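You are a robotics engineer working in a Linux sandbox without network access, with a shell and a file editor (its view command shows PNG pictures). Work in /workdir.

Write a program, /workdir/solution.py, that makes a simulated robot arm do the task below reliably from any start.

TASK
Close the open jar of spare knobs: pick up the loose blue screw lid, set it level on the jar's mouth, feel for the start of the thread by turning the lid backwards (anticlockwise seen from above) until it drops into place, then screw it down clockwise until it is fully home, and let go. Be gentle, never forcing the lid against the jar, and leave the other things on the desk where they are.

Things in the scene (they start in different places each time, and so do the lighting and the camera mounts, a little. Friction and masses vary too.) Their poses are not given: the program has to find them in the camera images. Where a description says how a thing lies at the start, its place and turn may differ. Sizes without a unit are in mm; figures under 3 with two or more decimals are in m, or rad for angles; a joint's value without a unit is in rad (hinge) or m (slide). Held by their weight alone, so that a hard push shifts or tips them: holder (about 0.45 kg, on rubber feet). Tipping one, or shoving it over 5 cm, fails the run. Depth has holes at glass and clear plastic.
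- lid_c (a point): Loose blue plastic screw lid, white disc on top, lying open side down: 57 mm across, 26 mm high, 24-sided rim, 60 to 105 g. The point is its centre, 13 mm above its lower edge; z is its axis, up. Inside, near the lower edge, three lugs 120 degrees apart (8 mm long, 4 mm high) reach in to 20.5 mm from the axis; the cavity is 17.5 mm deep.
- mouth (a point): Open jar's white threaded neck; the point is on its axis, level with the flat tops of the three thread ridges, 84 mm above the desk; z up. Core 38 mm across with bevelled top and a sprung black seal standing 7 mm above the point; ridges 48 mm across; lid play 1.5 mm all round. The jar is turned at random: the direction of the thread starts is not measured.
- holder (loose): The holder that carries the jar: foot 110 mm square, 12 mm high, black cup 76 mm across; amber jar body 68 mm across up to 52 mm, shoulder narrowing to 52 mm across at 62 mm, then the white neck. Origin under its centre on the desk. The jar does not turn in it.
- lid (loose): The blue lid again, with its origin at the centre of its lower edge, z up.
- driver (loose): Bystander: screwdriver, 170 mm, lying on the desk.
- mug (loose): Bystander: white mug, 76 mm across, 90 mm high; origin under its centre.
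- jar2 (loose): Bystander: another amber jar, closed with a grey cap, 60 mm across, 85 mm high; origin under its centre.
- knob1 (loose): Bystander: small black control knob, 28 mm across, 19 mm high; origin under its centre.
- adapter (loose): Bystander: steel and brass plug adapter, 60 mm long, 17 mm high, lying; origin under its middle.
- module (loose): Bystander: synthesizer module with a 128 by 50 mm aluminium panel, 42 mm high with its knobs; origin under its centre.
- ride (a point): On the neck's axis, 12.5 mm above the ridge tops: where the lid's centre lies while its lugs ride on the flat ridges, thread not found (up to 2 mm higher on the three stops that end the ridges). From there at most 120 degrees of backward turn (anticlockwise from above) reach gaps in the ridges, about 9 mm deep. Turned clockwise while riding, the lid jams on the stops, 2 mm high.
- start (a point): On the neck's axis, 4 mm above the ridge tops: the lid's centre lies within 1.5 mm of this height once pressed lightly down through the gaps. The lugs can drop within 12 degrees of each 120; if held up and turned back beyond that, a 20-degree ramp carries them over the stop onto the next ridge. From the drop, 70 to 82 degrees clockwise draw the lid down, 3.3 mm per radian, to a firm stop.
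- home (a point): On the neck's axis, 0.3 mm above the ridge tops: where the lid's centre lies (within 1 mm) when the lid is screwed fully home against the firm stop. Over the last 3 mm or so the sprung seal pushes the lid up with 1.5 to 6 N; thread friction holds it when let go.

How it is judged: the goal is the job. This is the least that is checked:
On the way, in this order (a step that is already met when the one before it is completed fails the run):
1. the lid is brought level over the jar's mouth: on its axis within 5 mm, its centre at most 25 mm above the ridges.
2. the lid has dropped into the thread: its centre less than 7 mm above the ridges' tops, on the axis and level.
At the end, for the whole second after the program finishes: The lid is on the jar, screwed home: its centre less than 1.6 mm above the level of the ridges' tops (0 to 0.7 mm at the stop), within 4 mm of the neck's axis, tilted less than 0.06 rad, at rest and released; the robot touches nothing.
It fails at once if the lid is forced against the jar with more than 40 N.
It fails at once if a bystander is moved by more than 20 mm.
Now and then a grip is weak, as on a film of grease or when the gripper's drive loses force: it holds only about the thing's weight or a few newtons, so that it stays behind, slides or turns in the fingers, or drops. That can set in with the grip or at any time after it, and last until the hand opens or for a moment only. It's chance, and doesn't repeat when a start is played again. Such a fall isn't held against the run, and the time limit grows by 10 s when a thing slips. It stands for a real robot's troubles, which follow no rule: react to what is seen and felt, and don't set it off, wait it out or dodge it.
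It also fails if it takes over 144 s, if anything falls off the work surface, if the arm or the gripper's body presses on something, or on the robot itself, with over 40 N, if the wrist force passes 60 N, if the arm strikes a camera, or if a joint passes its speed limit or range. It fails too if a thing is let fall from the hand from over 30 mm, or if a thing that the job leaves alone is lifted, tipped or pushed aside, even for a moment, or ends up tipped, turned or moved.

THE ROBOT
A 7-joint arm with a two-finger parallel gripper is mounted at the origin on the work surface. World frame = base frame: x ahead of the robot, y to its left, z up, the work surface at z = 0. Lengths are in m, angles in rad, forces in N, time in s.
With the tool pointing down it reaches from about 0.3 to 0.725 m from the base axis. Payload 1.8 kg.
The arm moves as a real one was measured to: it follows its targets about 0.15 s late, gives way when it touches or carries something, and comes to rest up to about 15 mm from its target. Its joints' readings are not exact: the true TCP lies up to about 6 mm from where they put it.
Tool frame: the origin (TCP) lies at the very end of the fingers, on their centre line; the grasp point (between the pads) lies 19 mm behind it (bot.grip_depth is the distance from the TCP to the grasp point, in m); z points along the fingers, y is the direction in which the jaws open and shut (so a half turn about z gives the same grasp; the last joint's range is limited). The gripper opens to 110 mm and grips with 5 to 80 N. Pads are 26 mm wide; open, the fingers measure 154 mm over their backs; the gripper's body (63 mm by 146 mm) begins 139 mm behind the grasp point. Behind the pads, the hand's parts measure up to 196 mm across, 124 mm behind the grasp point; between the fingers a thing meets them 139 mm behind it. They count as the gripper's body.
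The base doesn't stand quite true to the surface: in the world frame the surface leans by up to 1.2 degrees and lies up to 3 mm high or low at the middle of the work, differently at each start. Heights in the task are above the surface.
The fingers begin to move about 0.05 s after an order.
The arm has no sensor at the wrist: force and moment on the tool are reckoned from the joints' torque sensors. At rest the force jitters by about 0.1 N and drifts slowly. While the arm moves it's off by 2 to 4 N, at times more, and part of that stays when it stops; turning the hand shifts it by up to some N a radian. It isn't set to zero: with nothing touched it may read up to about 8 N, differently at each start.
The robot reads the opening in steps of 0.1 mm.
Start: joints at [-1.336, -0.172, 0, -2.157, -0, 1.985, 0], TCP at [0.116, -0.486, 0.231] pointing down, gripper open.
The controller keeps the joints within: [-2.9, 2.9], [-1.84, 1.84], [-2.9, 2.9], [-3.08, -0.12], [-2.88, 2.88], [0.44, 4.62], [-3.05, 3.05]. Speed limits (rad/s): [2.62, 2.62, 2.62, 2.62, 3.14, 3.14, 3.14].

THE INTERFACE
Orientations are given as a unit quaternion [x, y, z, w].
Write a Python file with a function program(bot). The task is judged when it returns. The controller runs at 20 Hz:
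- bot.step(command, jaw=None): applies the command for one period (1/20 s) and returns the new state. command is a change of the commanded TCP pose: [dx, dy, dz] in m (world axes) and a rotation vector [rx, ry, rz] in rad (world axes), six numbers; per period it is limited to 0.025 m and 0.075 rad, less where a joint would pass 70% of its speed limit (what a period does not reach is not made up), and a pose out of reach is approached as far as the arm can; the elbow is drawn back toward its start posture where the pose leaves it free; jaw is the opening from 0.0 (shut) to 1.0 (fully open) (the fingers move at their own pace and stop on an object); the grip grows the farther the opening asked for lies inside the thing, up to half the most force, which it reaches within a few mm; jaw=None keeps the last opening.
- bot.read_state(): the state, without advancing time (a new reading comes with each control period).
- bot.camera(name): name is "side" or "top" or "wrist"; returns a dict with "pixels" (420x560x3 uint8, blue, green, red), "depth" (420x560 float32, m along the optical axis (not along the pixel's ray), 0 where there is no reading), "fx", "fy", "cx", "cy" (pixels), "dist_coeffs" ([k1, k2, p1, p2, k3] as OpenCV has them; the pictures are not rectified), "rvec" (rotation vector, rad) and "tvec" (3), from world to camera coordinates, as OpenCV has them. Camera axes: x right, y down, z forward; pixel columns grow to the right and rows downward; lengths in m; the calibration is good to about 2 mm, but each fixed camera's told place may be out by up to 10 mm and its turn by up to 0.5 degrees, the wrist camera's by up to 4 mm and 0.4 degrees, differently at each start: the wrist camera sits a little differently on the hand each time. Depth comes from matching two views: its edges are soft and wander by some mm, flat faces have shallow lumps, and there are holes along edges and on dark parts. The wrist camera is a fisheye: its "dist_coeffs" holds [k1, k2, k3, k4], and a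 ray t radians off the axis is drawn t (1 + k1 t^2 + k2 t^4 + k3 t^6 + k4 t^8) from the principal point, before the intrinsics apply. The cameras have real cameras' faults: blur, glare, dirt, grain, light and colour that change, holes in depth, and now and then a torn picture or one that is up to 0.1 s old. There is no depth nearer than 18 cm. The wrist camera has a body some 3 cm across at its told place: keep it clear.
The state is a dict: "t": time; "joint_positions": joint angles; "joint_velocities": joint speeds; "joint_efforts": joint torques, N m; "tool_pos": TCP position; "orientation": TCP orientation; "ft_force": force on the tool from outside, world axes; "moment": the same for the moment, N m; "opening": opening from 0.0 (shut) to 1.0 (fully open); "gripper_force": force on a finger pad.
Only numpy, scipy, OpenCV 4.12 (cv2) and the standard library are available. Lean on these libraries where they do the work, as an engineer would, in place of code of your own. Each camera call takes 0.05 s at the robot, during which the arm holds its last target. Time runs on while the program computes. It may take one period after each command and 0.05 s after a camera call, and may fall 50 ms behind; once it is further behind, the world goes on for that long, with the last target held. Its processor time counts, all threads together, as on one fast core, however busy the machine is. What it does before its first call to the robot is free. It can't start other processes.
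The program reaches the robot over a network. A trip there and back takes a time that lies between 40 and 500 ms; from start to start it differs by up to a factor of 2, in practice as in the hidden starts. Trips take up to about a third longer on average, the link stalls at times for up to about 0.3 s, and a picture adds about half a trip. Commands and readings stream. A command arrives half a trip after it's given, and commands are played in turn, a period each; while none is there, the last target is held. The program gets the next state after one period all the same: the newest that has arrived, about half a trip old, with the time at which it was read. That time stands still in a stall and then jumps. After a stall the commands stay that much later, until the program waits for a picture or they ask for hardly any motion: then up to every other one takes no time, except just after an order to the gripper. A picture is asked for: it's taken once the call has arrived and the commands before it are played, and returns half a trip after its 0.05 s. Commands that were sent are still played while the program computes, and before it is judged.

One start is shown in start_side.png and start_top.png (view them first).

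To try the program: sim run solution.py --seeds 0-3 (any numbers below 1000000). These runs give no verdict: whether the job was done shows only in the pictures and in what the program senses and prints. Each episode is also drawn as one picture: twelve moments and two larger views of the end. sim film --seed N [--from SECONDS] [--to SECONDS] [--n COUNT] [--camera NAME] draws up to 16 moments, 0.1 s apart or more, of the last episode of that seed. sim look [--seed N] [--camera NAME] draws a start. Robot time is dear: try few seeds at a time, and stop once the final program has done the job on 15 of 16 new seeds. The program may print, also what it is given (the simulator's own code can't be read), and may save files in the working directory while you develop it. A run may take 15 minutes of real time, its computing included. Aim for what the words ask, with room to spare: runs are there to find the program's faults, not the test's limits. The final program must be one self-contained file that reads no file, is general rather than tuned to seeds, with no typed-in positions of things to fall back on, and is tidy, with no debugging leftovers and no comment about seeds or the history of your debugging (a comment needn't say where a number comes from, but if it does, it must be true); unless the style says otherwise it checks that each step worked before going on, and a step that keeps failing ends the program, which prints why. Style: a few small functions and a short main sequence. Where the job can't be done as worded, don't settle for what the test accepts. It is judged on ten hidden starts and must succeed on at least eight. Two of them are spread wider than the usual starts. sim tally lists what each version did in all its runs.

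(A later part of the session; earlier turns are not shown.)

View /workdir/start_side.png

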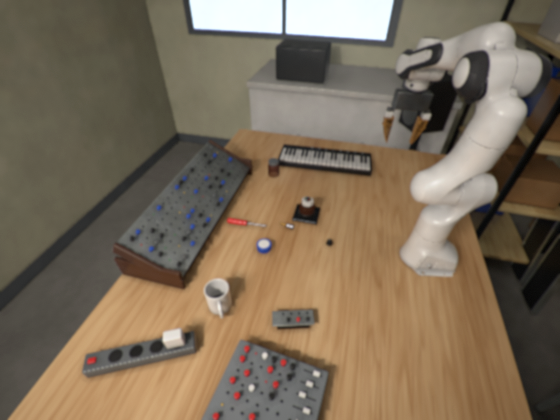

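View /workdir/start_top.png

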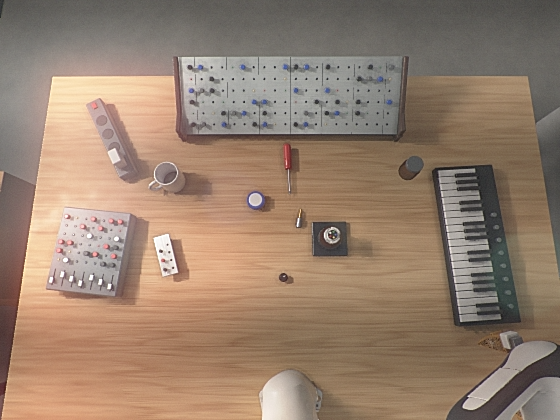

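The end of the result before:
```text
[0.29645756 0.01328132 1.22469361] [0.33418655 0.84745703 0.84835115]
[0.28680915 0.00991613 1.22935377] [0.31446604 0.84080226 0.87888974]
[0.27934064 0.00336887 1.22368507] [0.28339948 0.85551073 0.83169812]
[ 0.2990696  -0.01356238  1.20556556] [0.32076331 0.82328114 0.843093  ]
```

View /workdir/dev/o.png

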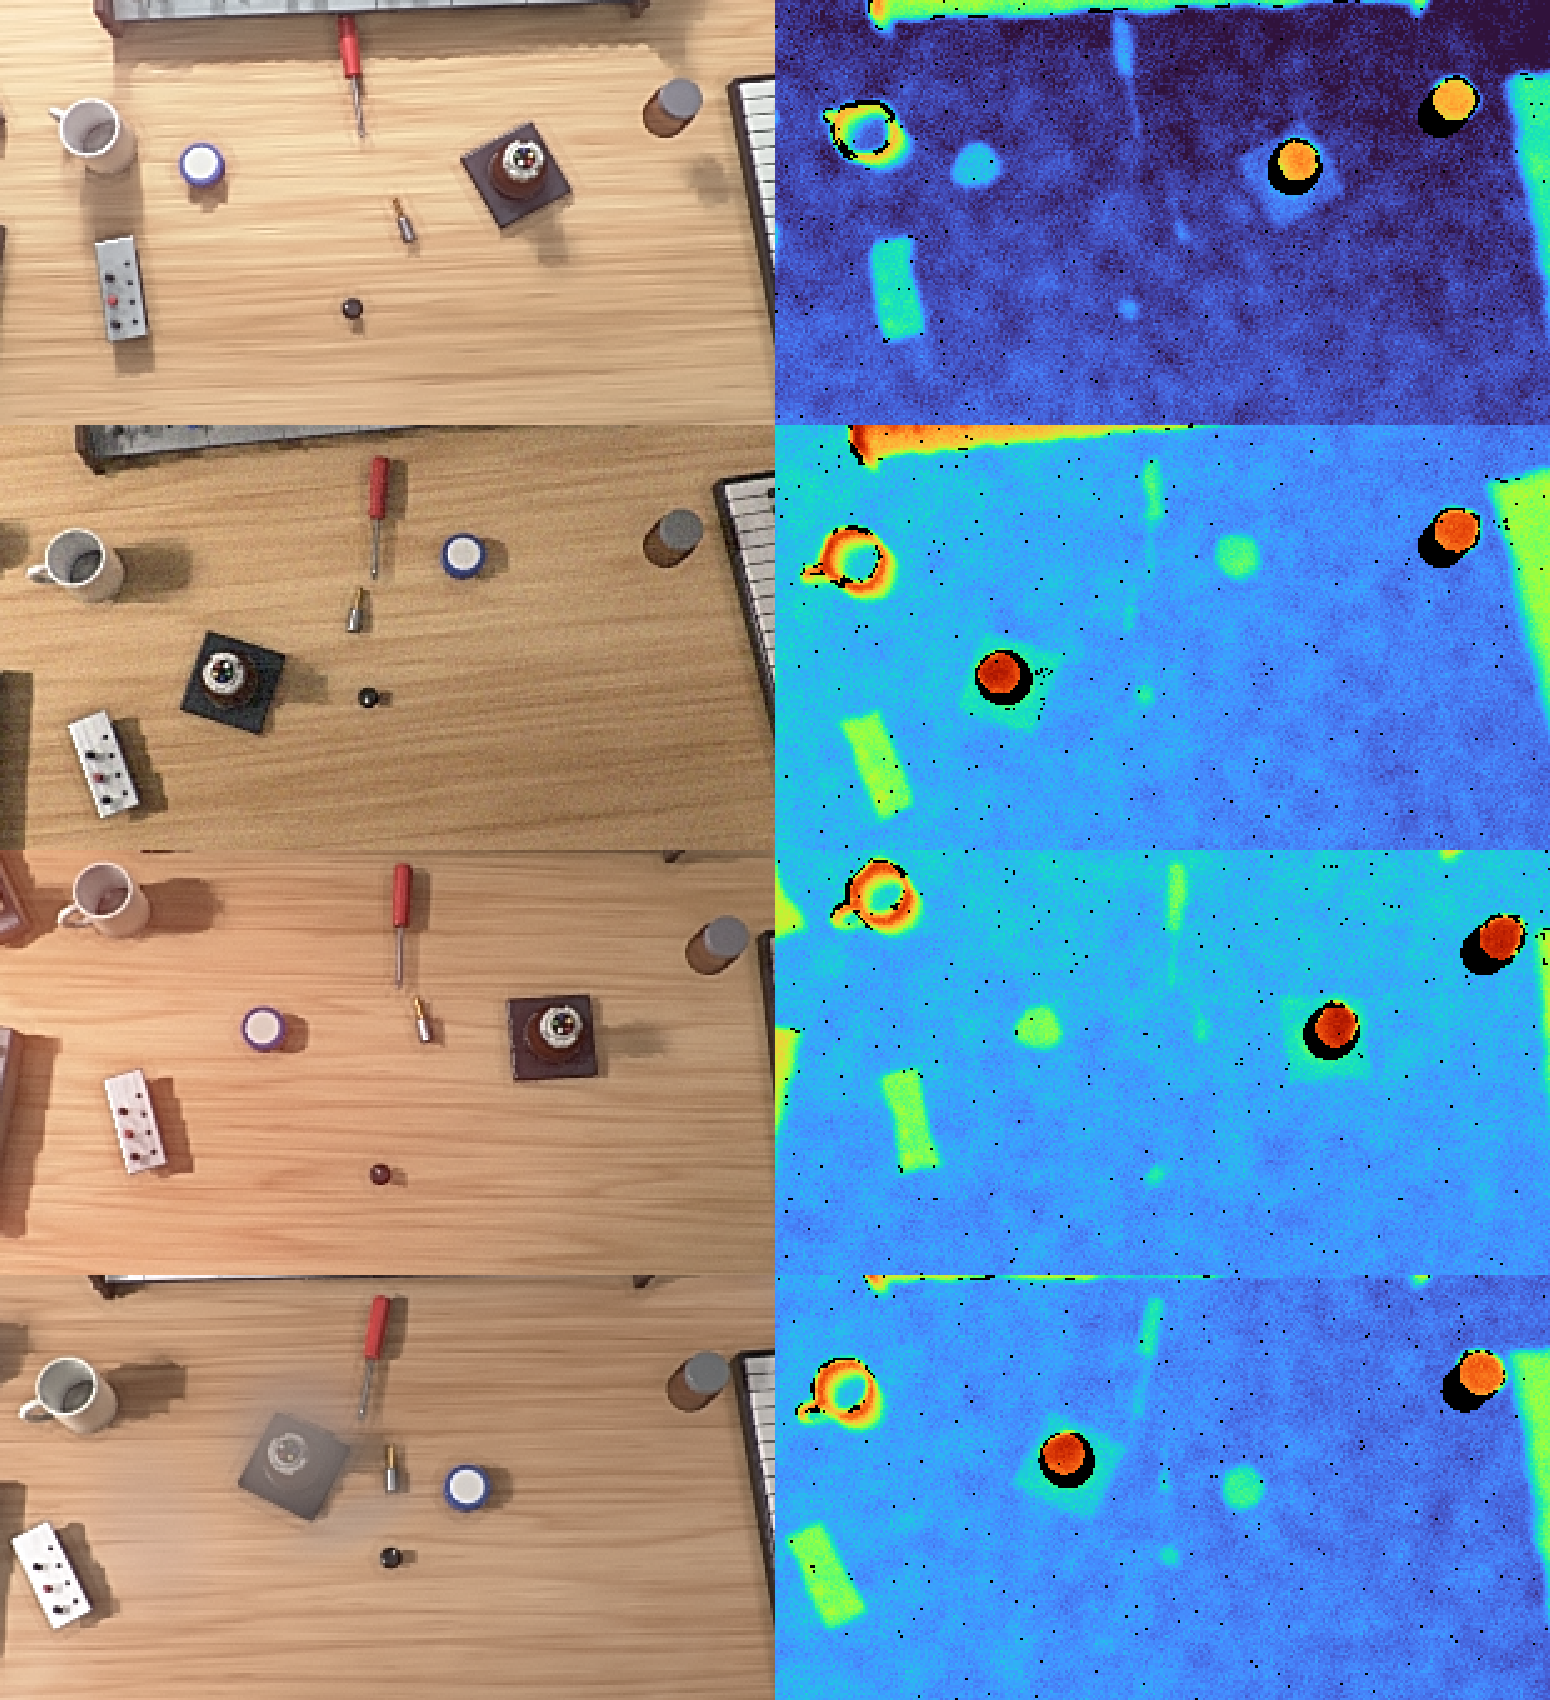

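```bash
cd /workdir; cat > dev/base.py <<'E'
import cv2
import numpy as np
from scipy import ndimage
from scipy.spatial.transform import Rotation as Rot

class View:
    def __init__(self, shot):
        self.bgr, self.depth = shot["pixels"], shot["depth"]
        self.K = np.array([[shot["fx"], 0, shot["cx"]], [0, shot["fy"], shot["cy"]], [0, 0, 1.0]])
        self.dist = np.asarray(shot["dist_coeffs"], float)
        self.model = cv2.fisheye if len(self.dist) == 4 else cv2
        self.R = Rot.from_rotvec(np.ravel(shot["rvec"])).as_matrix().T
        self.p = -self.R @ np.ravel(shot["tvec"])
    def rays(self, px):
        n = self.model.undistortPoints(np.asarray(px, float).reshape(-1, 1, 2), self.K, self.dist).reshape(-1, 2)
        return np.c_[n, np.ones(len(n))] @ self.R.T
    def project(self, pts):
        cam = ((np.reshape(pts, (-1, 3)) - self.p) @ self.R).reshape(-1, 1, 3)
        return self.model.projectPoints(cam, np.zeros(3), np.zeros(3), self.K, self.dist)[0].reshape(np.shape(pts)[:-1] + (2,))
    def cloud(self, stride=1):
        v, u = np.nonzero(self.depth[::stride, ::stride])
        v, u = v * stride, u * stride
        return self.p + self.rays(np.c_[u, v]) * self.depth[v, u, None], self.bgr[v, u].astype(float)

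def fit_plane(pts, bands=(0.03, 0.015, 0.008, 0.005)):
    A = np.c_[pts[:, :2], np.ones(len(pts))]
    plane = np.array([0, 0, np.median(pts[:, 2])])
    for band in bands:
        keep = np.abs(pts[:, 2] - A @ plane) < band
        plane = np.linalg.lstsq(A[keep], pts[keep, 2], rcond=None)[0]
    return plane

def survey(view):
    from scipy.spatial import cKDTree
    pts, col = view.cloud()
    keep = (pts[:, 0] > 0.2) & (pts[:, 0] < 0.8) & (np.abs(pts[:, 1]) < 0.5) & (np.abs(pts[:,2])<0.3)
    pts, col = pts[keep], col[keep]
    plane = fit_plane(pts[::5])
    h = pts[:, 2] - pts[:, :2] @ plane[:2] - plane[2]
    out={}
    for name,lo,hi in (('lid',.015,.04),('jar',.065,.11)):
        m=(h>lo)&(h<hi)
        cell=((pts[m,:2]-[.2,-.5])/.004).astype(int)
        g=np.zeros((151,251),np.uint8); g[cell[:,0],cell[:,1]]=1
        g=cv2.morphologyEx(g,cv2.MORPH_CLOSE,np.ones((3,3)));g=cv2.morphologyEx(g,cv2.MORPH_OPEN,np.ones((3,3)))
        lab,n=ndimage.label(g); L=lab[cell[:,0],cell[:,1]]; c=[]
        for k in range(1,n+1):
            q=pts[m][L==k]
            if len(q)<50: continue
            ctr=q[:,:2].mean(0); d=4*np.sqrt(np.linalg.eigvalsh(np.cov(q[:,:2].T)))
            if d[0]<.035 or d[1]>.075: continue
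            r=np.linalg.norm(pts[:,:2]-ctr,axis=1)
            ring=col[(r>.02)&(r<.03)].mean(0); out_=col[(r>.06)&(r<.08)].mean(0)
            blue=np.log(ring[0]/ring[2])-np.log(out_[0]/out_[2])
            foot=(r>.04)&(r<.053); far=(r>.085)&(r<.11)
            c.append(dict(c=ctr,d=d,h=np.median(h[m][L==k]),blue=blue,foot=np.median(h[foot])-np.median(h[far]),dark=np.median(col[foot,2])/np.median(col[far,2])))
        out[name]=c
    return plane,out
E
cat > dev/t.py <<'E'
import sys,pickle,time; sys.path.insert(0,'dev')
from base import *
np.set_printoptions(precision=4,suppress=True)
for i in range(4):
    d=pickle.load(open(f'dev/g{i}.pkl','rb'))
    for cam in ('top','side'):
        t=time.time();p,o=survey(View(d[cam]));print(i,cam,p,time.time()-t)
        for k in o:
            for c in o[k]: print('  ',k,{a:np.round(b,3).tolist() for a,b in c.items()})
E
python3 dev/t.py
```

```text
0 top [-0.0184  0.0061 -0.0022] 0.07740902900695801
   lid {'c': [0.599, 0.253], 'd': [0.057, 0.062], 'h': 0.024, 'blue': 0.478, 'foot': -0.002, 'dark': 0.989}
   jar {'c': [0.573, -0.161], 'd': [0.045, 0.05], 'h': 0.085, 'blue': 0.275, 'foot': 0.011, 'dark': 0.404}
   jar {'c': [0.645, -0.366], 'd': [0.052, 0.056], 'h': 0.084, 'blue': 0.242, 'foot': -0.001, 'dark': 1.028}
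0 side [-0.0204 -0.0028  0.0033] 0.05253791809082031
   lid {'c': [0.603, 0.237], 'd': [0.056, 0.06], 'h': 0.023, 'blue': 0.606, 'foot': -0.001, 'dark': 0.97}
   jar {'c': [0.578, -0.172], 'd': [0.036, 0.04], 'h': 0.084, 'blue': 0.27, 'foot': 0.011, 'dark': 0.24}
1 top [0.0076 0.0161 0.0025] 0.07171463966369629
   lid {'c': [0.465, 0.185], 'd': [0.042, 0.073], 'h': 0.017, 'blue': 0.426, 'foot': 0.002, 'dark': 0.912}
   lid {'c': [0.632, -0.117], 'd': [0.056, 0.06], 'h': 0.024, 'blue': 0.676, 'foot': 0.0, 'dark': 0.962}
   jar {'c': [0.498, 0.195], 'd': [0.049, 0.05], 'h': 0.084, 'blue': 0.404, 'foot': 0.013, 'dark': 0.246}
   jar {'c': [0.621, -0.39], 'd': [0.051, 0.057], 'h': 0.083, 'blue': 0.3, 'foot': -0.001, 'dark': 0.971}
1 side [ 0.0092  0.0181 -0.0134] 0.0516209602355957
   lid {'c': [0.636, -0.111], 'd': [0.049, 0.066], 'h': 0.026, 'blue': 0.56, 'foot': -0.001, 'dark': 0.976}
   jar {'c': [0.504, 0.209], 'd': [0.041, 0.047], 'h': 0.086, 'blue': 0.415, 'foot': 0.01, 'dark': 0.164}
2 top [ 0.0185 -0.0002 -0.0001] 0.07036781311035156
   lid {'c': [0.547, 0.172], 'd': [0.054, 0.06], 'h': 0.026, 'blue': 0.319, 'foot': 0.0, 'dark': 0.995}
   jar {'c': [0.544, -0.197], 'd': [0.046, 0.051], 'h': 0.085, 'blue': 0.343, 'foot': 0.011, 'dark': 0.403}
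   jar {'c': [0.662, -0.405], 'd': [0.047, 0.063], 'h': 0.084, 'blue': 0.269, 'foot': -0.0, 'dark': 0.994}
2 side [ 0.0223 -0.0024 -0.0083] 0.04700422286987305
   lid {'c': [0.55, 0.188], 'd': [0.053, 0.068], 'h': 0.025, 'blue': 0.724, 'foot': 0.0, 'dark': 0.992}
   jar {'c': [0.543, -0.182], 'd': [0.038, 0.046], 'h': 0.082, 'blue': 0.304, 'foot': 0.014, 'dark': 0.284}
3 top [-0.0017  0.013   0.004 ] 0.056397199630737305
   lid {'c': [0.528, -0.111], 'd': [0.05, 0.055], 'h': 0.025, 'blue': 0.688, 'foot': -0.0, 'dark': 0.967}
   jar {'c': [0.564, 0.106], 'd': [0.048, 0.049], 'h': 0.085, 'blue': 0.214, 'foot': 0.014, 'dark': 0.63}
   jar {'c': [0.653, -0.41], 'd': [0.054, 0.056], 'h': 0.083, 'blue': 0.265, 'foot': -0.001, 'dark': 0.958}
3 side [-0.0063  0.014  -0.0055] 0.03992486000061035
   lid {'c': [0.517, -0.107], 'd': [0.053, 0.056], 'h': 0.024, 'blue': 0.718, 'foot': -0.001, 'dark': 1.008}
   jar {'c': [0.555, 0.115], 'd': [0.043, 0.046], 'h': 0.082, 'blue': 0.43, 'foot': 0.01, 'dark': 0.227}
```

```bash
cd /workdir; cp dev/base.py dev/e1.py; cat >> dev/e1.py <<'E'

import pickle,os
def down(yaw): return Rot.from_euler('z',yaw)*Rot.from_euler('x',np.pi)
class Arm:
    def __init__(s,bot):
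        s.bot=bot; s.s=bot.read_state(); s.p=np.array(s.s['tool_pos']); s.R=Rot.from_quat(s.s['orientation']); s.log=[]; s.tag=''
    def step(s,p,R,jaw=None):
        s.s=s.bot.step(np.r_[p-s.p,(R*s.R.inv()).as_rotvec()],jaw); s.p=np.array(p); s.R=R
        s.log.append(dict(s.s,cp=s.p.copy(),cq=R.as_quat(),tag=s.tag))
    def move(s,p,R,v=.25,w=.9,jaw=None):
        p0,R0=s.p,s.R; d=np.array(p)-p0; r=(R*R0.inv()).as_rotvec()
        n=int(max(np.linalg.norm(d)/v,np.linalg.norm(r)/w)*20*1.57)+3
        for i in range(1,n+1):
            a=.5-.5*np.cos(np.pi*i/n); s.step(p0+a*d,Rot.from_rotvec(a*r)*R0,jaw)
    def wait(s,t,jaw=None):
        for i in range(int(t*20)): s.step(s.p,s.R,jaw)
    def settle(s,p,R,n=2):
        for i in range(n):
            s.wait(.8); e=p-s.s['tool_pos']; r=R*Rot.from_quat(s.s['orientation']).inv()
            print(s.tag,'err',np.round(e*1e3,1),np.round(r.as_rotvec()*1e3,1))
            s.move(s.p+e,r*s.R)
def program(bot):
    a=Arm(bot); shots=[]
    plane,o=survey(View(bot.camera('top')))
    lid=max(o['lid'],key=lambda c:c['blue']-abs(c['d'][1]-c['d'][0])*20)['c']; jar=max(o['jar'],key=lambda c:c['foot'])['c']
    z=lambda c:plane@np.r_[c,1]
    def snap(tag):
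        a.wait(.3); c=bot.camera('wrist'); a.wait(.05); shots.append(dict(c,tag=tag,s=a.s))
    J=np.r_[jar,z(jar)]; L=np.r_[lid,z(lid)]; U=np.array([0,0,1.])
    yj=np.arctan2(jar[1],jar[0])
    a.tag='jar';a.move(J+U*.15,down(yj-1.5)); a.settle(J+U*.15,down(yj-1.5)); snap('jar15')
    a.move(a.p-U*.04,a.R); snap('jar11')
    for k in (0,1.5):
        a.tag='turn';a.move(a.p,Rot.from_euler('z',1.5)*a.R); snap('jar11')
    a.move(a.p+U*.04,a.R)
    yl=np.arctan2(lid[1],lid[0])
    a.tag='lid';a.move(L+U*.12,down(yl)); snap('lid12')
    a.move(L+U*.06,down(yl)); a.settle(L+U*.06,down(yl)); snap('lid6')
    i=0
    while os.path.exists(f'/workdir/dev/e1_{i}.pkl'): i+=1
    pickle.dump(dict(shots=shots,log=a.log,J=J,L=L,plane=plane),open(f'/workdir/dev/e1_{i}.pkl','wb'))
E
sim run dev/e1.py --seeds 0-1
```

```text
seed 0: ran (28.39 s)
  peaks (forces smoothed over 0.04 s; joint_speed as a share of its limit): {'wrist_N': 1.94, 'joint_speed': 0.27}
  printed:
    jar err [ 2.6 -0.9  1. ] [ -7.5   4.3 -19.1]
    jar err [-2.8  0.9 -0.6] [ 3.5 11.8 -4.7]
    lid err [6.1 2.6 5.3] [  9.1 -22.9 -22.7]
    lid err [-1.7  0.2 -2.6] [-0.2  2.2 -6.3]
seed 1: ran (24.26 s)
  peaks (forces smoothed over 0.04 s; joint_speed as a share of its limit): {'wrist_N': 2.16, 'joint_speed': 0.28}
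  printed:
    jar err [ 3.4 -0.9  1.1] [ -2.9   0.5 -19.4]
    jar err [ 0.3  3.3 -0.4] [14.   0.9 -6.1]
    lid err [3.  0.2 2.8] [ -0.9 -15.  -21.1]
    lid err [-0.9  1.7  0.5] [ 8.7 -1.3 -5. ]
seed 0 drawn, picture: /workdir/pics/film_6_0.png
seed 1 drawn, picture: /workdir/pics/film_6_1.png
2 run
```

```bash
cd /workdir; cat > dev/v2.py <<'E'
import sys,pickle; sys.path.insert(0,'dev')
from base import *
rows=[]
for i in range(2):
    d=pickle.load(open(f'dev/e1_{i}.pkl','rb'))
    rows+= [np.hstack([s['pixels'] for s in d['shots'][k:k+3]]) for k in (0,3)]
cv2.imwrite('dev/o.png',np.vstack(rows))
E
python3 dev/v2.py; python3 -c "import matplotlib; print(matplotlib.__version__)"
```

View /workdir/dev/o.png

```text
Traceback (most recent call last):
  File "<string>", line 1, in <module>
    import matplotlib; print(matplotlib.__version__)
    ^^^^^^^^^^^^^^^^^
ModuleNotFoundError: No module named 'matplotlib'
```

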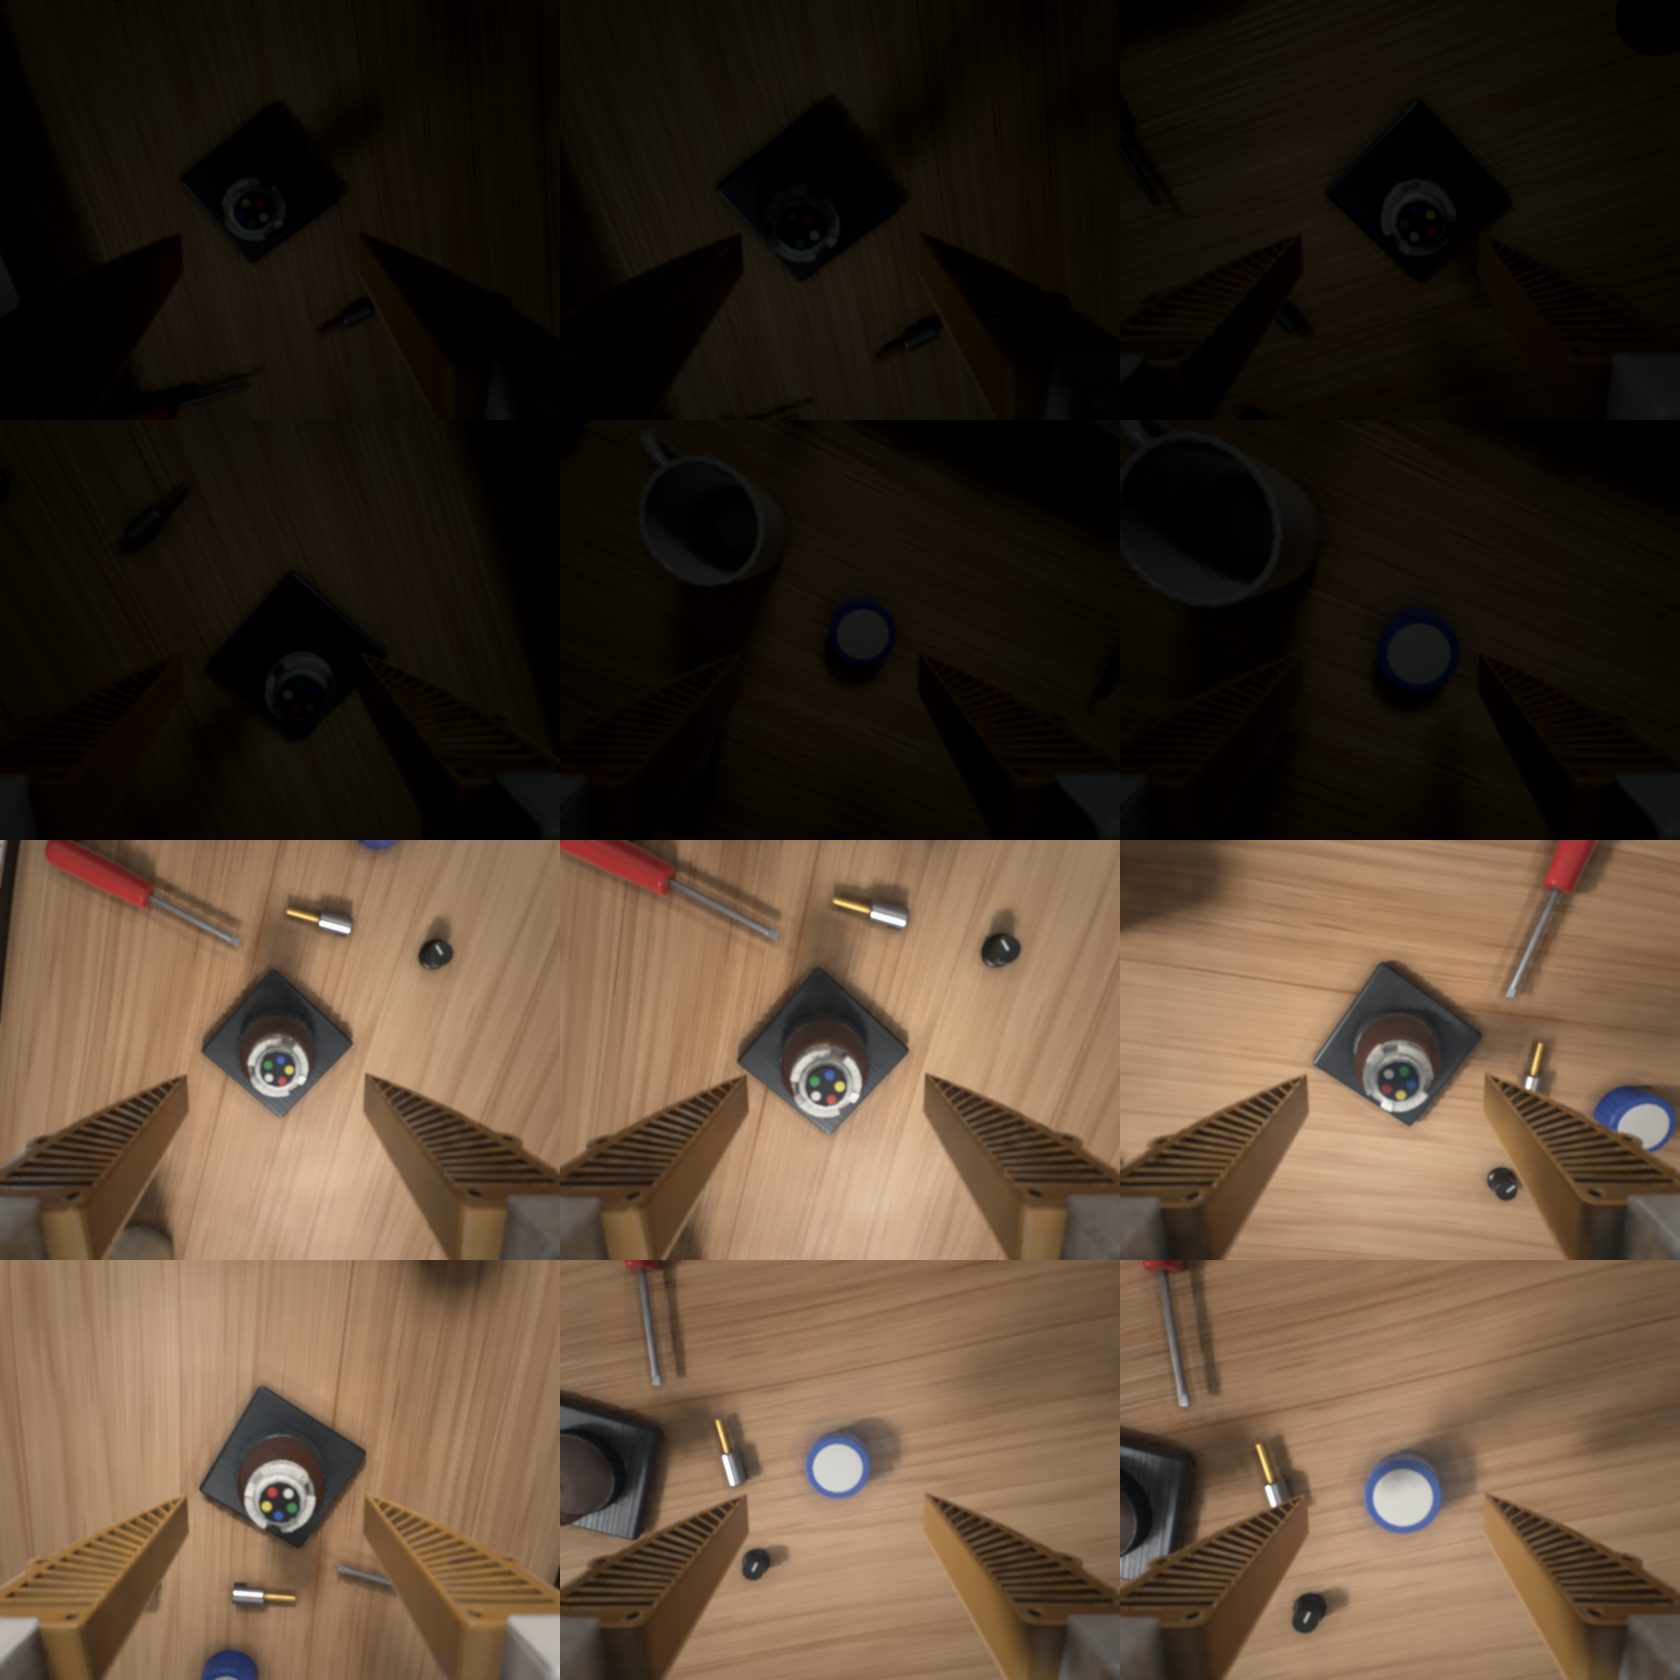

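```bash
cd /workdir; cat > dev/v2.py <<'E'
import sys,pickle; sys.path.insert(0,'dev')
from base import *
rows=[]
for i in range(2):
    d=pickle.load(open(f'dev/e1_{i}.pkl','rb')); r1=[];r2=[]
    for s in [d['shots'][k] for k in (1,2,3,5)]:
        v=View(s); c=(d['J']+[0,0,.088]) if s['tag'][0]=='j' else d['L']+[0,0,.026]
        u,w=v.project(c).astype(int); im=s['pixels'][w-60:w+60,u-60:u+60].astype(float); print(im.max(),np.median(im))
        r1.append(cv2.resize((np.clip(im/im.max(),0,1)**.7*255).astype(np.uint8),None,fx=3.5,fy=3.5,interpolation=cv2.INTER_CUBIC))
        pts,_=v.cloud(); H=np.zeros((420,560)); pl=fit_plane(pts[pts[:,2]<.03][::7]); H[s['depth']>0]=pts[:,2]-pts[:,:2]@pl[:2]-pl[2]; print(s['tag'],pl,pl@np.r_[c[:2],1],d['plane'],d['plane']@np.r_[c[:2],1])
        h=cv2.applyColorMap(np.clip((H-(.07 if s['tag'][0]=='j' else .005))/.03*255,0,255).astype(np.uint8),cv2.COLORMAP_TURBO); h[s['depth']==0]=0
        r2.append(cv2.resize(h[w-60:w+60,u-60:u+60],None,fx=3.5,fy=3.5,interpolation=cv2.INTER_NEAREST))
    rows+=[np.hstack(r1),np.hstack(r2)]
cv2.imwrite('dev/o.png',np.vstack(rows))
E
python3 dev/v2.py
cat > dev/plot.py <<'E'
import numpy as np,cv2,pickle,sys
from scipy.spatial.transform import Rotation as Rot
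def plot(t,panels,fn='dev/p.png',W=1700,H=200,marks=()):
    im=np.full((H*len(panels),W,3),255,np.uint8); cols=[(0,0,220),(0,150,0),(220,0,0),(0,0,0)]
    X=lambda x:(60+(np.asarray(x)-t[0])/(t[-1]-t[0])*(W-70))
    for k,(name,y) in enumerate(panels):
        y=np.asarray(y,float).reshape(len(t),-1); lo,hi=np.nanmin(y),np.nanmax(y)+1e-9
        Y=lambda v:k*H+H-15-(v-lo)/(hi-lo)*(H-30)
        st=10**np.floor(np.log10((hi-lo)/2)); st*= 5 if (hi-lo)/st>15 else 2 if (hi-lo)/st>7 else 1
        for g in np.arange(np.ceil(lo/st)*st,hi,st):
            cv2.line(im,(60,int(Y(g))),(W,int(Y(g))),(220,)*3); cv2.putText(im,f'{g:.4g}' if abs(g)>1e-9 else '0',(2,int(Y(g))+4),0,.4,(0,0,0))
        for g in np.arange(np.ceil(t[0]),t[-1],1 if t[-1]-t[0]<50 else 2):
            cv2.line(im,(int(X(g)),k*H+15),(int(X(g)),k*H+H-15),(230,)*3); cv2.putText(im,f'{g:.0f}',(int(X(g))-5,k*H+H-3),0,.35,(0,0,0))
        for j in range(y.shape[1]): cv2.polylines(im,[np.c_[X(t),Y(y[:,j])].astype(np.int32)],False,cols[j%4],1,cv2.LINE_AA)
        cv2.putText(im,name,(70,k*H+12),0,.5,(0,0,0))
    for tt,m in marks: cv2.putText(im,m,(int(X(tt)),30),0,.4,(150,0,150)); cv2.line(im,(int(X(tt)),20),(int(X(tt)),len(im)),(250,180,250))
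    cv2.imwrite(fn,im)
def show(log,t0=0,t1=1e9,fn='dev/p.png'):
    log=[l for l in log if t0<=l['t']<=t1]
    g=lambda k:np.array([l[k] for l in log]); t=g('t')
    e=(Rot.from_quat(g('cq'))*Rot.from_quat(g('orientation')).inv()).as_rotvec()
    marks=[(l['t'],l['tag']) for i,l in enumerate(log) if i==0 or l['tag']!=log[i-1]['tag']]
    P=g('tool_pos')
    plot(t,[('z, cmd z mm',np.c_[P[:,2],g('cp')[:,2]]*1e3),('xy mm',(P-P[-1])[:,:2]*1e3),('cmd-pos mm',np.clip((g('cp')-P)*1e3,-20,20)),('cmd-rot mrad',np.clip(e*1e3,-80,80)),('F',g('ft_force')),('Mz, -eff7',np.c_[g('moment')[:,2],g('joint_efforts')[:,6]]),('q7',g('joint_positions')[:,6]),('open mm, grip N',np.c_[np.clip(g('opening')*110,0,70),g('gripper_force')])],fn,marks=marks)
if __name__=='__main__':
    show(pickle.load(open(sys.argv[1],'rb'))['log'],*map(float,sys.argv[2:4]))
E
python3 dev/plot.py dev/e1_0.pkl
```

View /workdir/dev/o.png

View /workdir/dev/p.png

```text
36.0 6.0
jar11 [-0.01252553 -0.01597594  0.00580425] 0.001197918547670579 [-0.01842267  0.00612112 -0.00224269] -0.013776128563645282
35.0 6.0
jar11 [-0.01352653 -0.01608586  0.00654266] 0.0013807479080673955 [-0.01842267  0.00612112 -0.00224269] -0.013776128563645282
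31.0 0.0
jar11 [-0.01334442 -0.0172513   0.0062595 ] 0.001389114759743697 [-0.01842267  0.00612112 -0.00224269] -0.013776128563645282
28.0 15.0
lid6 [-0.00491184 -0.00952274  0.00583251] 0.0004830138016345357 [-0.01842267  0.00612112 -0.00224269] -0.011723512042298035
245.0 108.0
jar11 [ 1.36194739e-02 -3.71321302e-05 -1.15144752e-03] 0.006528241182119542 [-0.00166425  0.0130236   0.00401133] 0.0044563865954106024
243.0 87.0
jar11 [0.00867908 0.00266773 0.00143919] 0.006619119324473287 [-0.00166425  0.0130236   0.00401133] 0.0044563865954106024
234.0 76.0
jar11 [ 0.00521256 -0.00228615  0.00384329] 0.006541096917087289 [-0.00166425  0.0130236   0.00401133] 0.0044563865954106024
216.0 140.0
lid6 [0.0039594  0.00143538 0.00201893] 0.003950721986448803 [-0.00166425  0.0130236   0.00401133] 0.0016807650125380382
```

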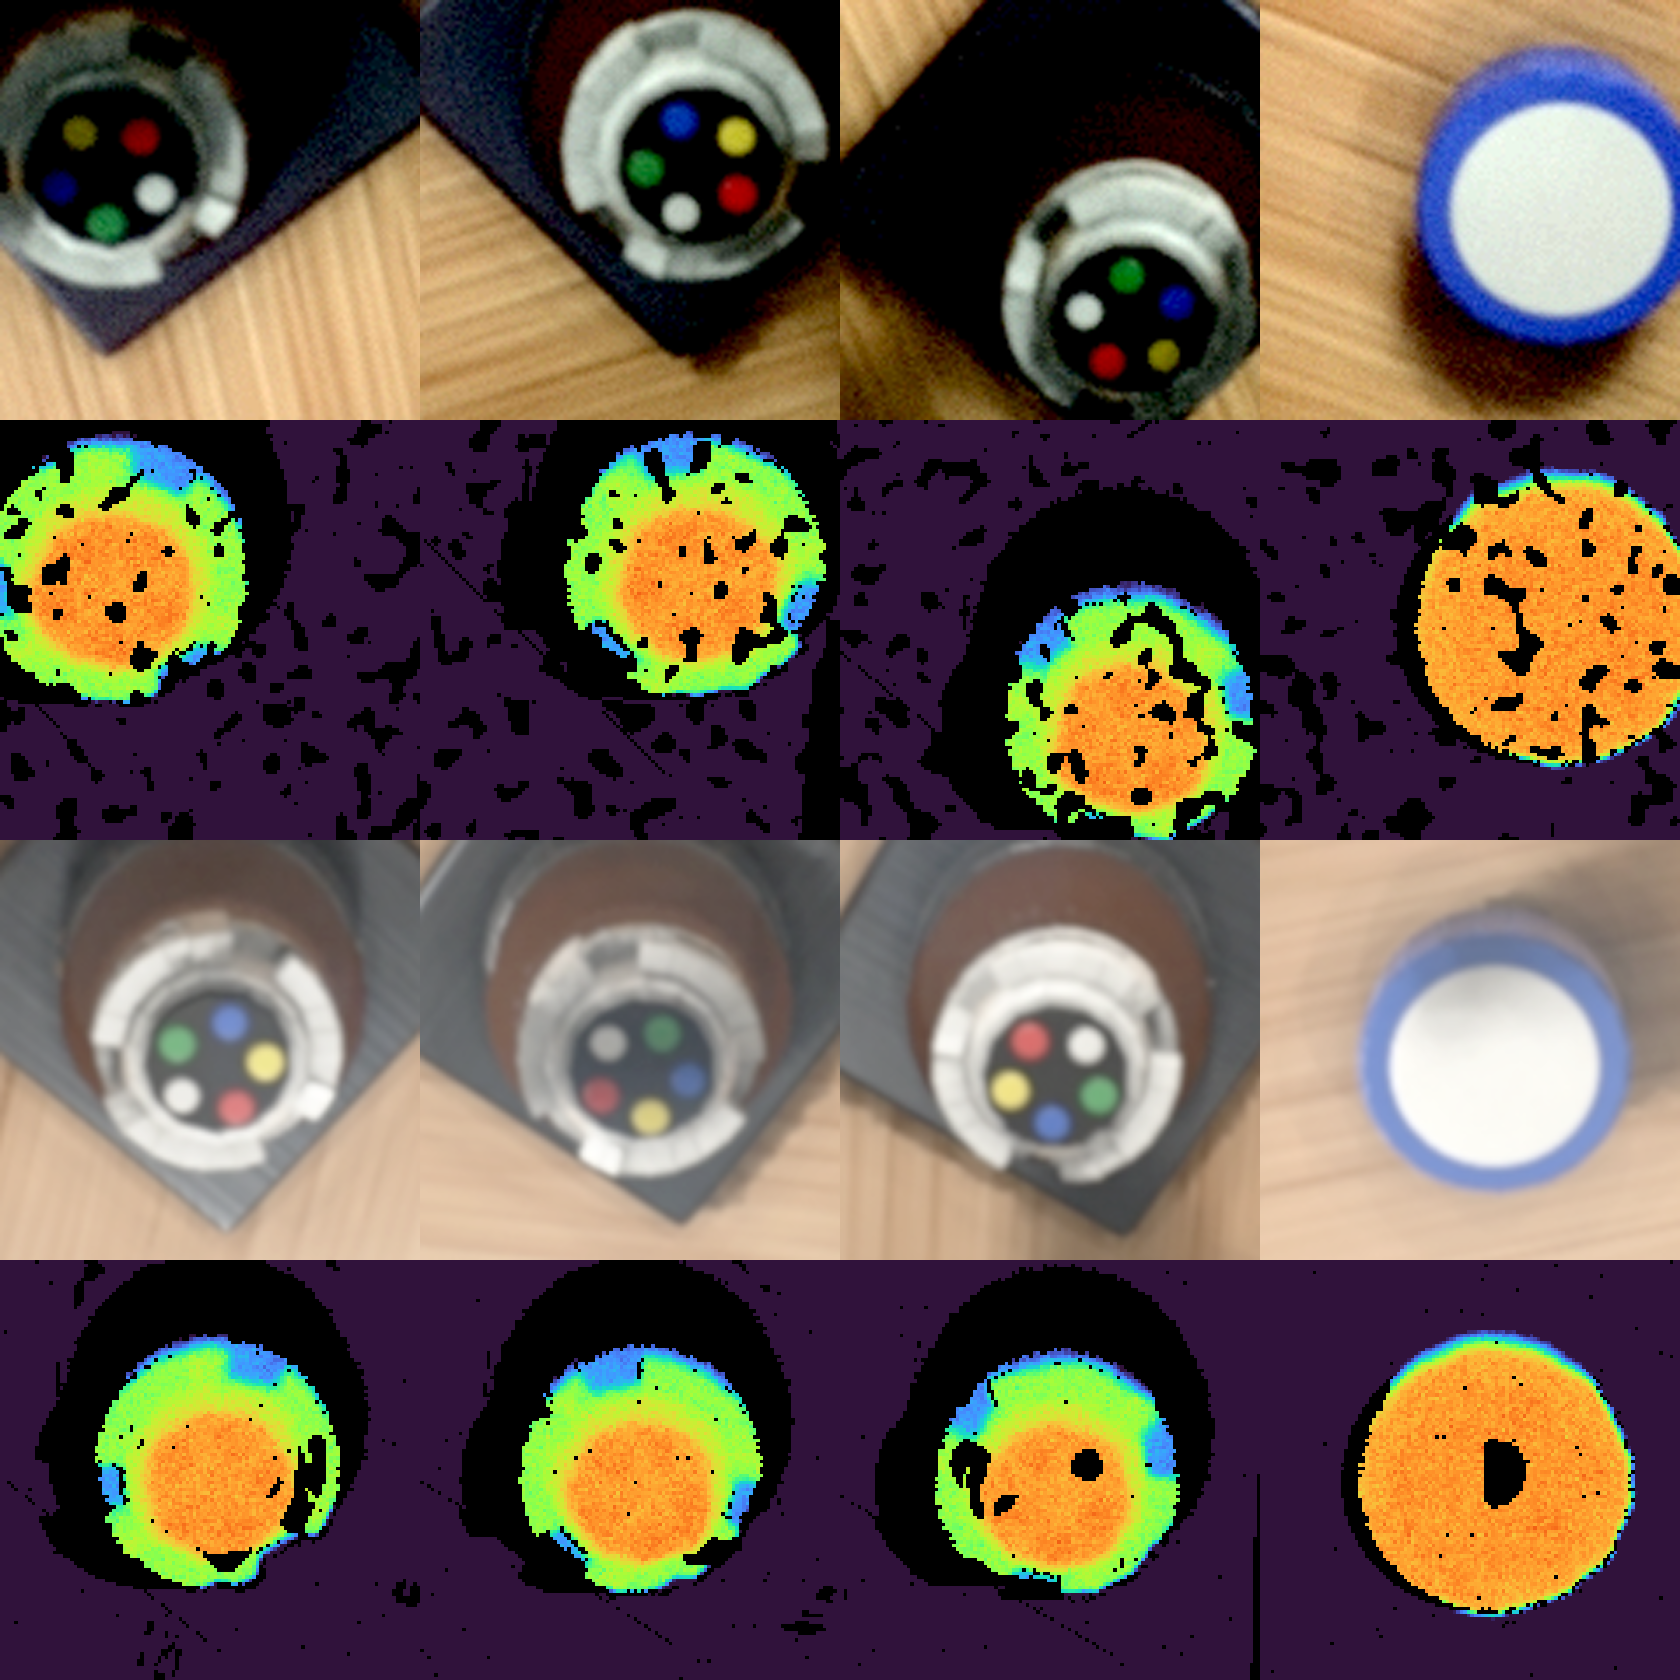

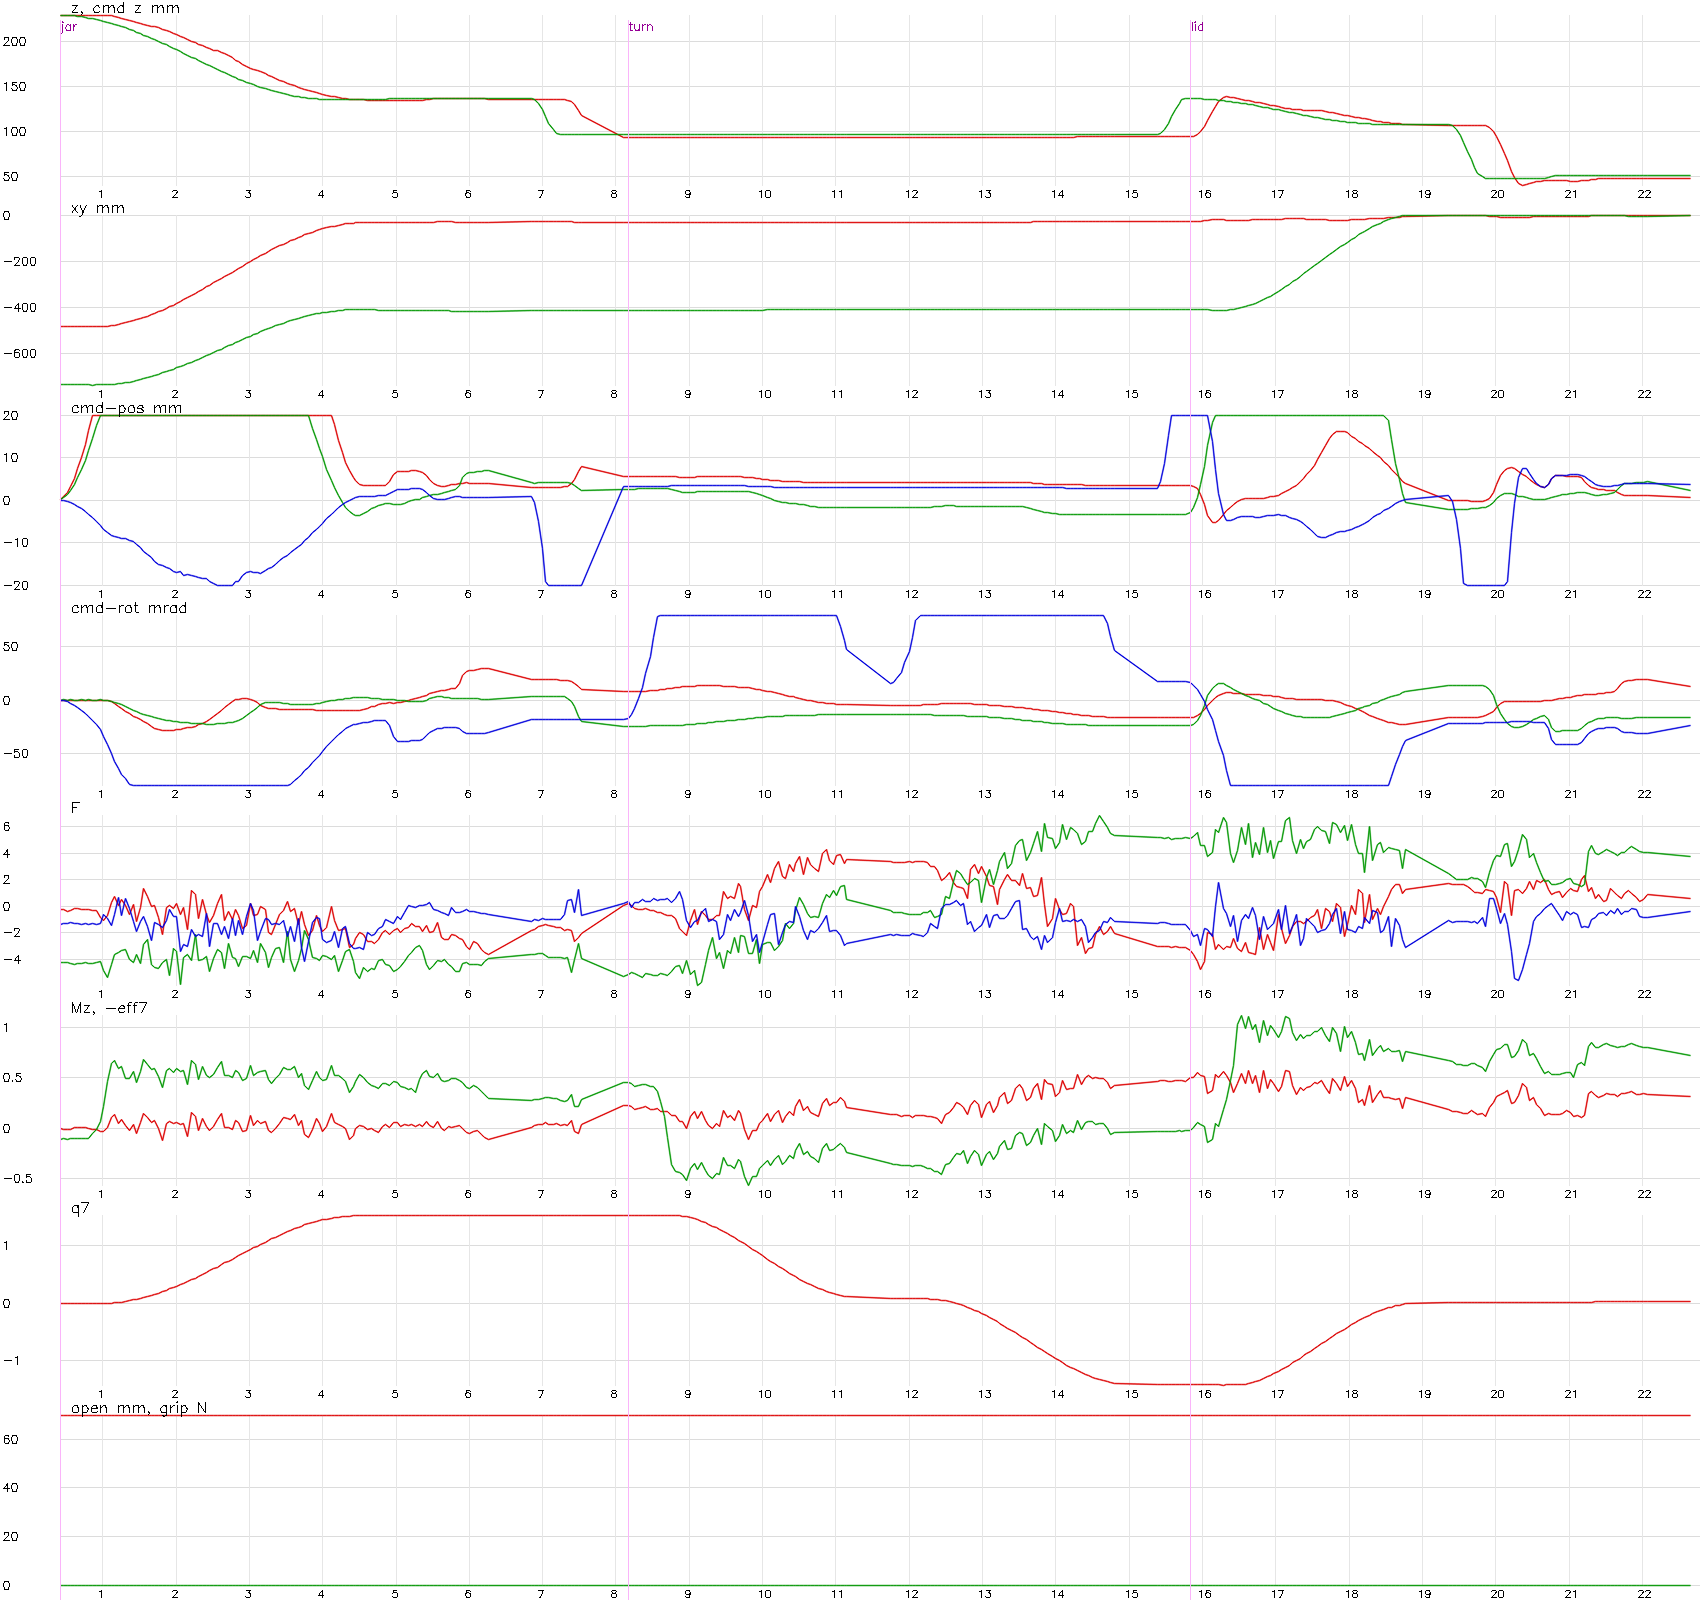

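```bash
cd /workdir; cat > dev/t.py <<'E'
import sys,pickle,time; sys.path.insert(0,'dev')
from base import *
from scipy.optimize import least_squares
np.set_printoptions(precision=2,suppress=True,linewidth=200)
def edge(view,c,radius,sign,span=.004):
    ang=np.linspace(0,2*np.pi,72,endpoint=False); d=np.c_[np.cos(ang),np.sin(ang),0*ang]
    red=cv2.GaussianBlur(view.bgr[...,1:].mean(2).astype(np.float32),(0,0),.8)
    for sp in (span,.002):
        r=radius+np.arange(-sp,sp,.0002)
        px=view.project(c+d[:,None]*r[:,None]).astype(np.float32)
        g=sign*np.gradient(cv2.remap(red,px[...,0],px[...,1],cv2.INTER_CUBIC),axis=1)
        e=r[g.argmax(1)]
        A=np.c_[d[:,:2],np.ones(72)]
        f=least_squares(lambda x:A@x-e,[0,0,np.median(e)],loss='cauchy',f_scale=.0003,x_scale=1e-3)
        c=c+[*f.x[:2],0]
    return c,f.x[2],np.mean(abs(f.fun)<.0005)
for i in range(2):
    d=pickle.load(open(f'dev/e1_{i}.pkl','rb'))
    for s in d['shots']:
        t=time.time()
        v=View(s); jar=s['tag'][0]=='j'; c=d['J'] if jar else d['L']
        pts,col=v.cloud(2); r=np.linalg.norm(pts[:,:2]-c[:2],axis=1)
        pl=fit_plane(pts[(pts[:,2]<.03)&(r<.2)][::3],(.02,.006,.003,.002)); h=pts[:,2]-pts[:,:2]@pl[:2]-pl[2]
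        m=(r<.05)&((h>.088)&(h<.098) if jar else (h>.022)&(h<.031))
        c0=np.r_[pts[m,:2].mean(0),np.median(pts[m,2])]
        c1,rad,q=edge(v,c0,.015 if jar else .0225,1 if jar else -1)
        Rt=Rot.from_quat(s['s']['orientation'])
        print(s['tag'],c0*1e3,c1*1e3,round(rad*1e3,2),round(q,2),'h',np.median(h[m]).round(4),pl[:2]*1e3,Rt.inv().apply(v.p-s['s']['tool_pos'])*1e3,round(time.time()-t,3))
        r=np.linalg.norm(pts[:,:2]-c1[:2],axis=1)
        print('    ',np.array([np.median(h[(r>a/1e3)&(r<a/1e3+.002)]) for a in list(range(0,28,2))+[44,48]])*1e3)
E
python3 dev/t.py 2>&1 | grep -v -i warn
```

```text
  return _methods._mean(a, axis=axis, dtype=dtype,
  ret = ret.dtype.type(ret / rcount)
jar15 [ 585.9  -178.52   92.8 ] [ 586.29 -180.03   92.8 ] 14.72 0.68 h 0.0913 [-12.66 -16.49] [  81.07    2.59 -221.54] 0.04
     [90.68 91.38 91.34 91.76 91.88 91.5  90.68 87.63 85.83 84.5  84.33 82.97 82.55 75.47 13.51 12.96]
jar11 [ 586.87 -179.07   92.73] [ 587.03 -179.6    92.73] 15.14 0.67 h 0.0914 [-12.52 -16.05] [  81.28    2.74 -219.29] 0.019
     [91.25 91.54 91.73 91.66 91.79 91.72 90.55 87.81 86.01 84.91 84.46 83.25 82.82 75.44 12.56 12.55]
jar11 [ 584.94 -175.93   92.82] [ 583.43 -176.27   92.82] 14.87 0.71 h 0.0913 [-13.59 -16.09] [  80.92    2.76 -221.48] 0.019
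     [91.12 91.34 91.39 91.84 91.66 91.75 91.07 88.06 86.5  84.66 84.3  83.53 80.1  74.42 12.58 12.7 ]
jar11 [ 580.66 -178.61   92.94] [ 580.71 -178.98   92.94] 15.06 0.71 h 0.0914 [-13.21 -17.18] [  80.92    2.9  -221.48] 0.019
     [91.13 91.43 91.42 91.77 91.73 91.54 91.11 88.17 86.23 84.38 84.3  81.41 79.04 78.17 12.67 12.49]
lid12 [610.88 238.29  26.96] [610.   237.63  26.96] 21.78 0.93 h 0.0263 [ -4.68 -10.98] [  80.82    2.55 -221.51] 0.018
     [26.65 26.19 26.7  26.65 26.63 26.78 26.76 26.41 26.87 26.71 26.25 26.11 25.69 25.31  0.03  0.14]
lid6 [610.62 239.96  26.84] [609.32 238.91  26.84] 21.76 0.99 h 0.0263 [ -5.   -10.22] [  80.93    2.55 -221.51] 0.02
     [26.83 26.51 26.46 26.88 26.76 26.74 26.68 26.64 26.36 26.62 26.48 26.21 26.09 25.36  0.07  0.19]
jar15 [563.78 104.92  98.09] [563.9  104.91  98.09] 14.13 0.74 h 0.0915 [13.82 -0.64] [  81.05    2.73 -221.4 ] 0.022
     [91.6  91.64 91.85 91.95 91.91 91.47 90.49 87.84 86.09 84.55 84.07 83.26 79.39 76.32 12.46 12.33]
jar11 [563.65 105.77  97.84] [563.58 105.2   97.84] 14.58 0.68 h 0.0913 [13.52 -0.13] [  81.27    2.82 -219.29] 0.022
     [91.63 91.22 91.33 91.48 91.73 91.55 90.29 87.75 85.43 84.55 84.22 83.37 83.42 72.27 12.48 12.95]
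jar11 [562.8  104.31  97.85] [562.81 104.08  97.85] 14.3 0.76 h 0.0913 [8.74 2.84] [  80.92    2.81 -221.46] 0.019
     [91.2  91.17 91.37 91.65 91.71 91.57 90.86 87.74 86.19 84.53 84.22 83.14 76.36 73.39 12.56 12.42]
jar11 [564.91 103.37  97.77] [564.76 103.01  97.77] 14.18 0.89 h 0.0912 [ 5.29 -2.04] [  81.4     2.66 -221.44] 0.018
     [91.72 91.11 91.33 91.61 91.69 91.39 90.98 88.18 86.46 84.66 84.24 83.16 78.59   nan 12.25 12.47]
lid12 [ 526.9  -117.18   30.42] [ 525.12 -116.87   30.42] 21.74 0.93 h 0.0263 [ 3.66 -0.99] [  80.93    2.48 -221.49] 0.019
     [26.96 26.49 26.75 26.66 26.25 26.57 26.66 26.55 26.73 26.76 26.45 25.97 25.96 24.9  -0.09  0.04]
lid6 [ 526.92 -115.18   30.27] [ 525.12 -115.12   30.27] 21.68 0.97 h 0.0264 [4.07 1.34] [  80.98    2.48 -221.56] 0.021
     [  nan 26.4  26.8  26.67 26.8  26.66 26.83 26.65 26.64 26.54 26.45 26.19 26.03 25.4   0.02  0.01]
```

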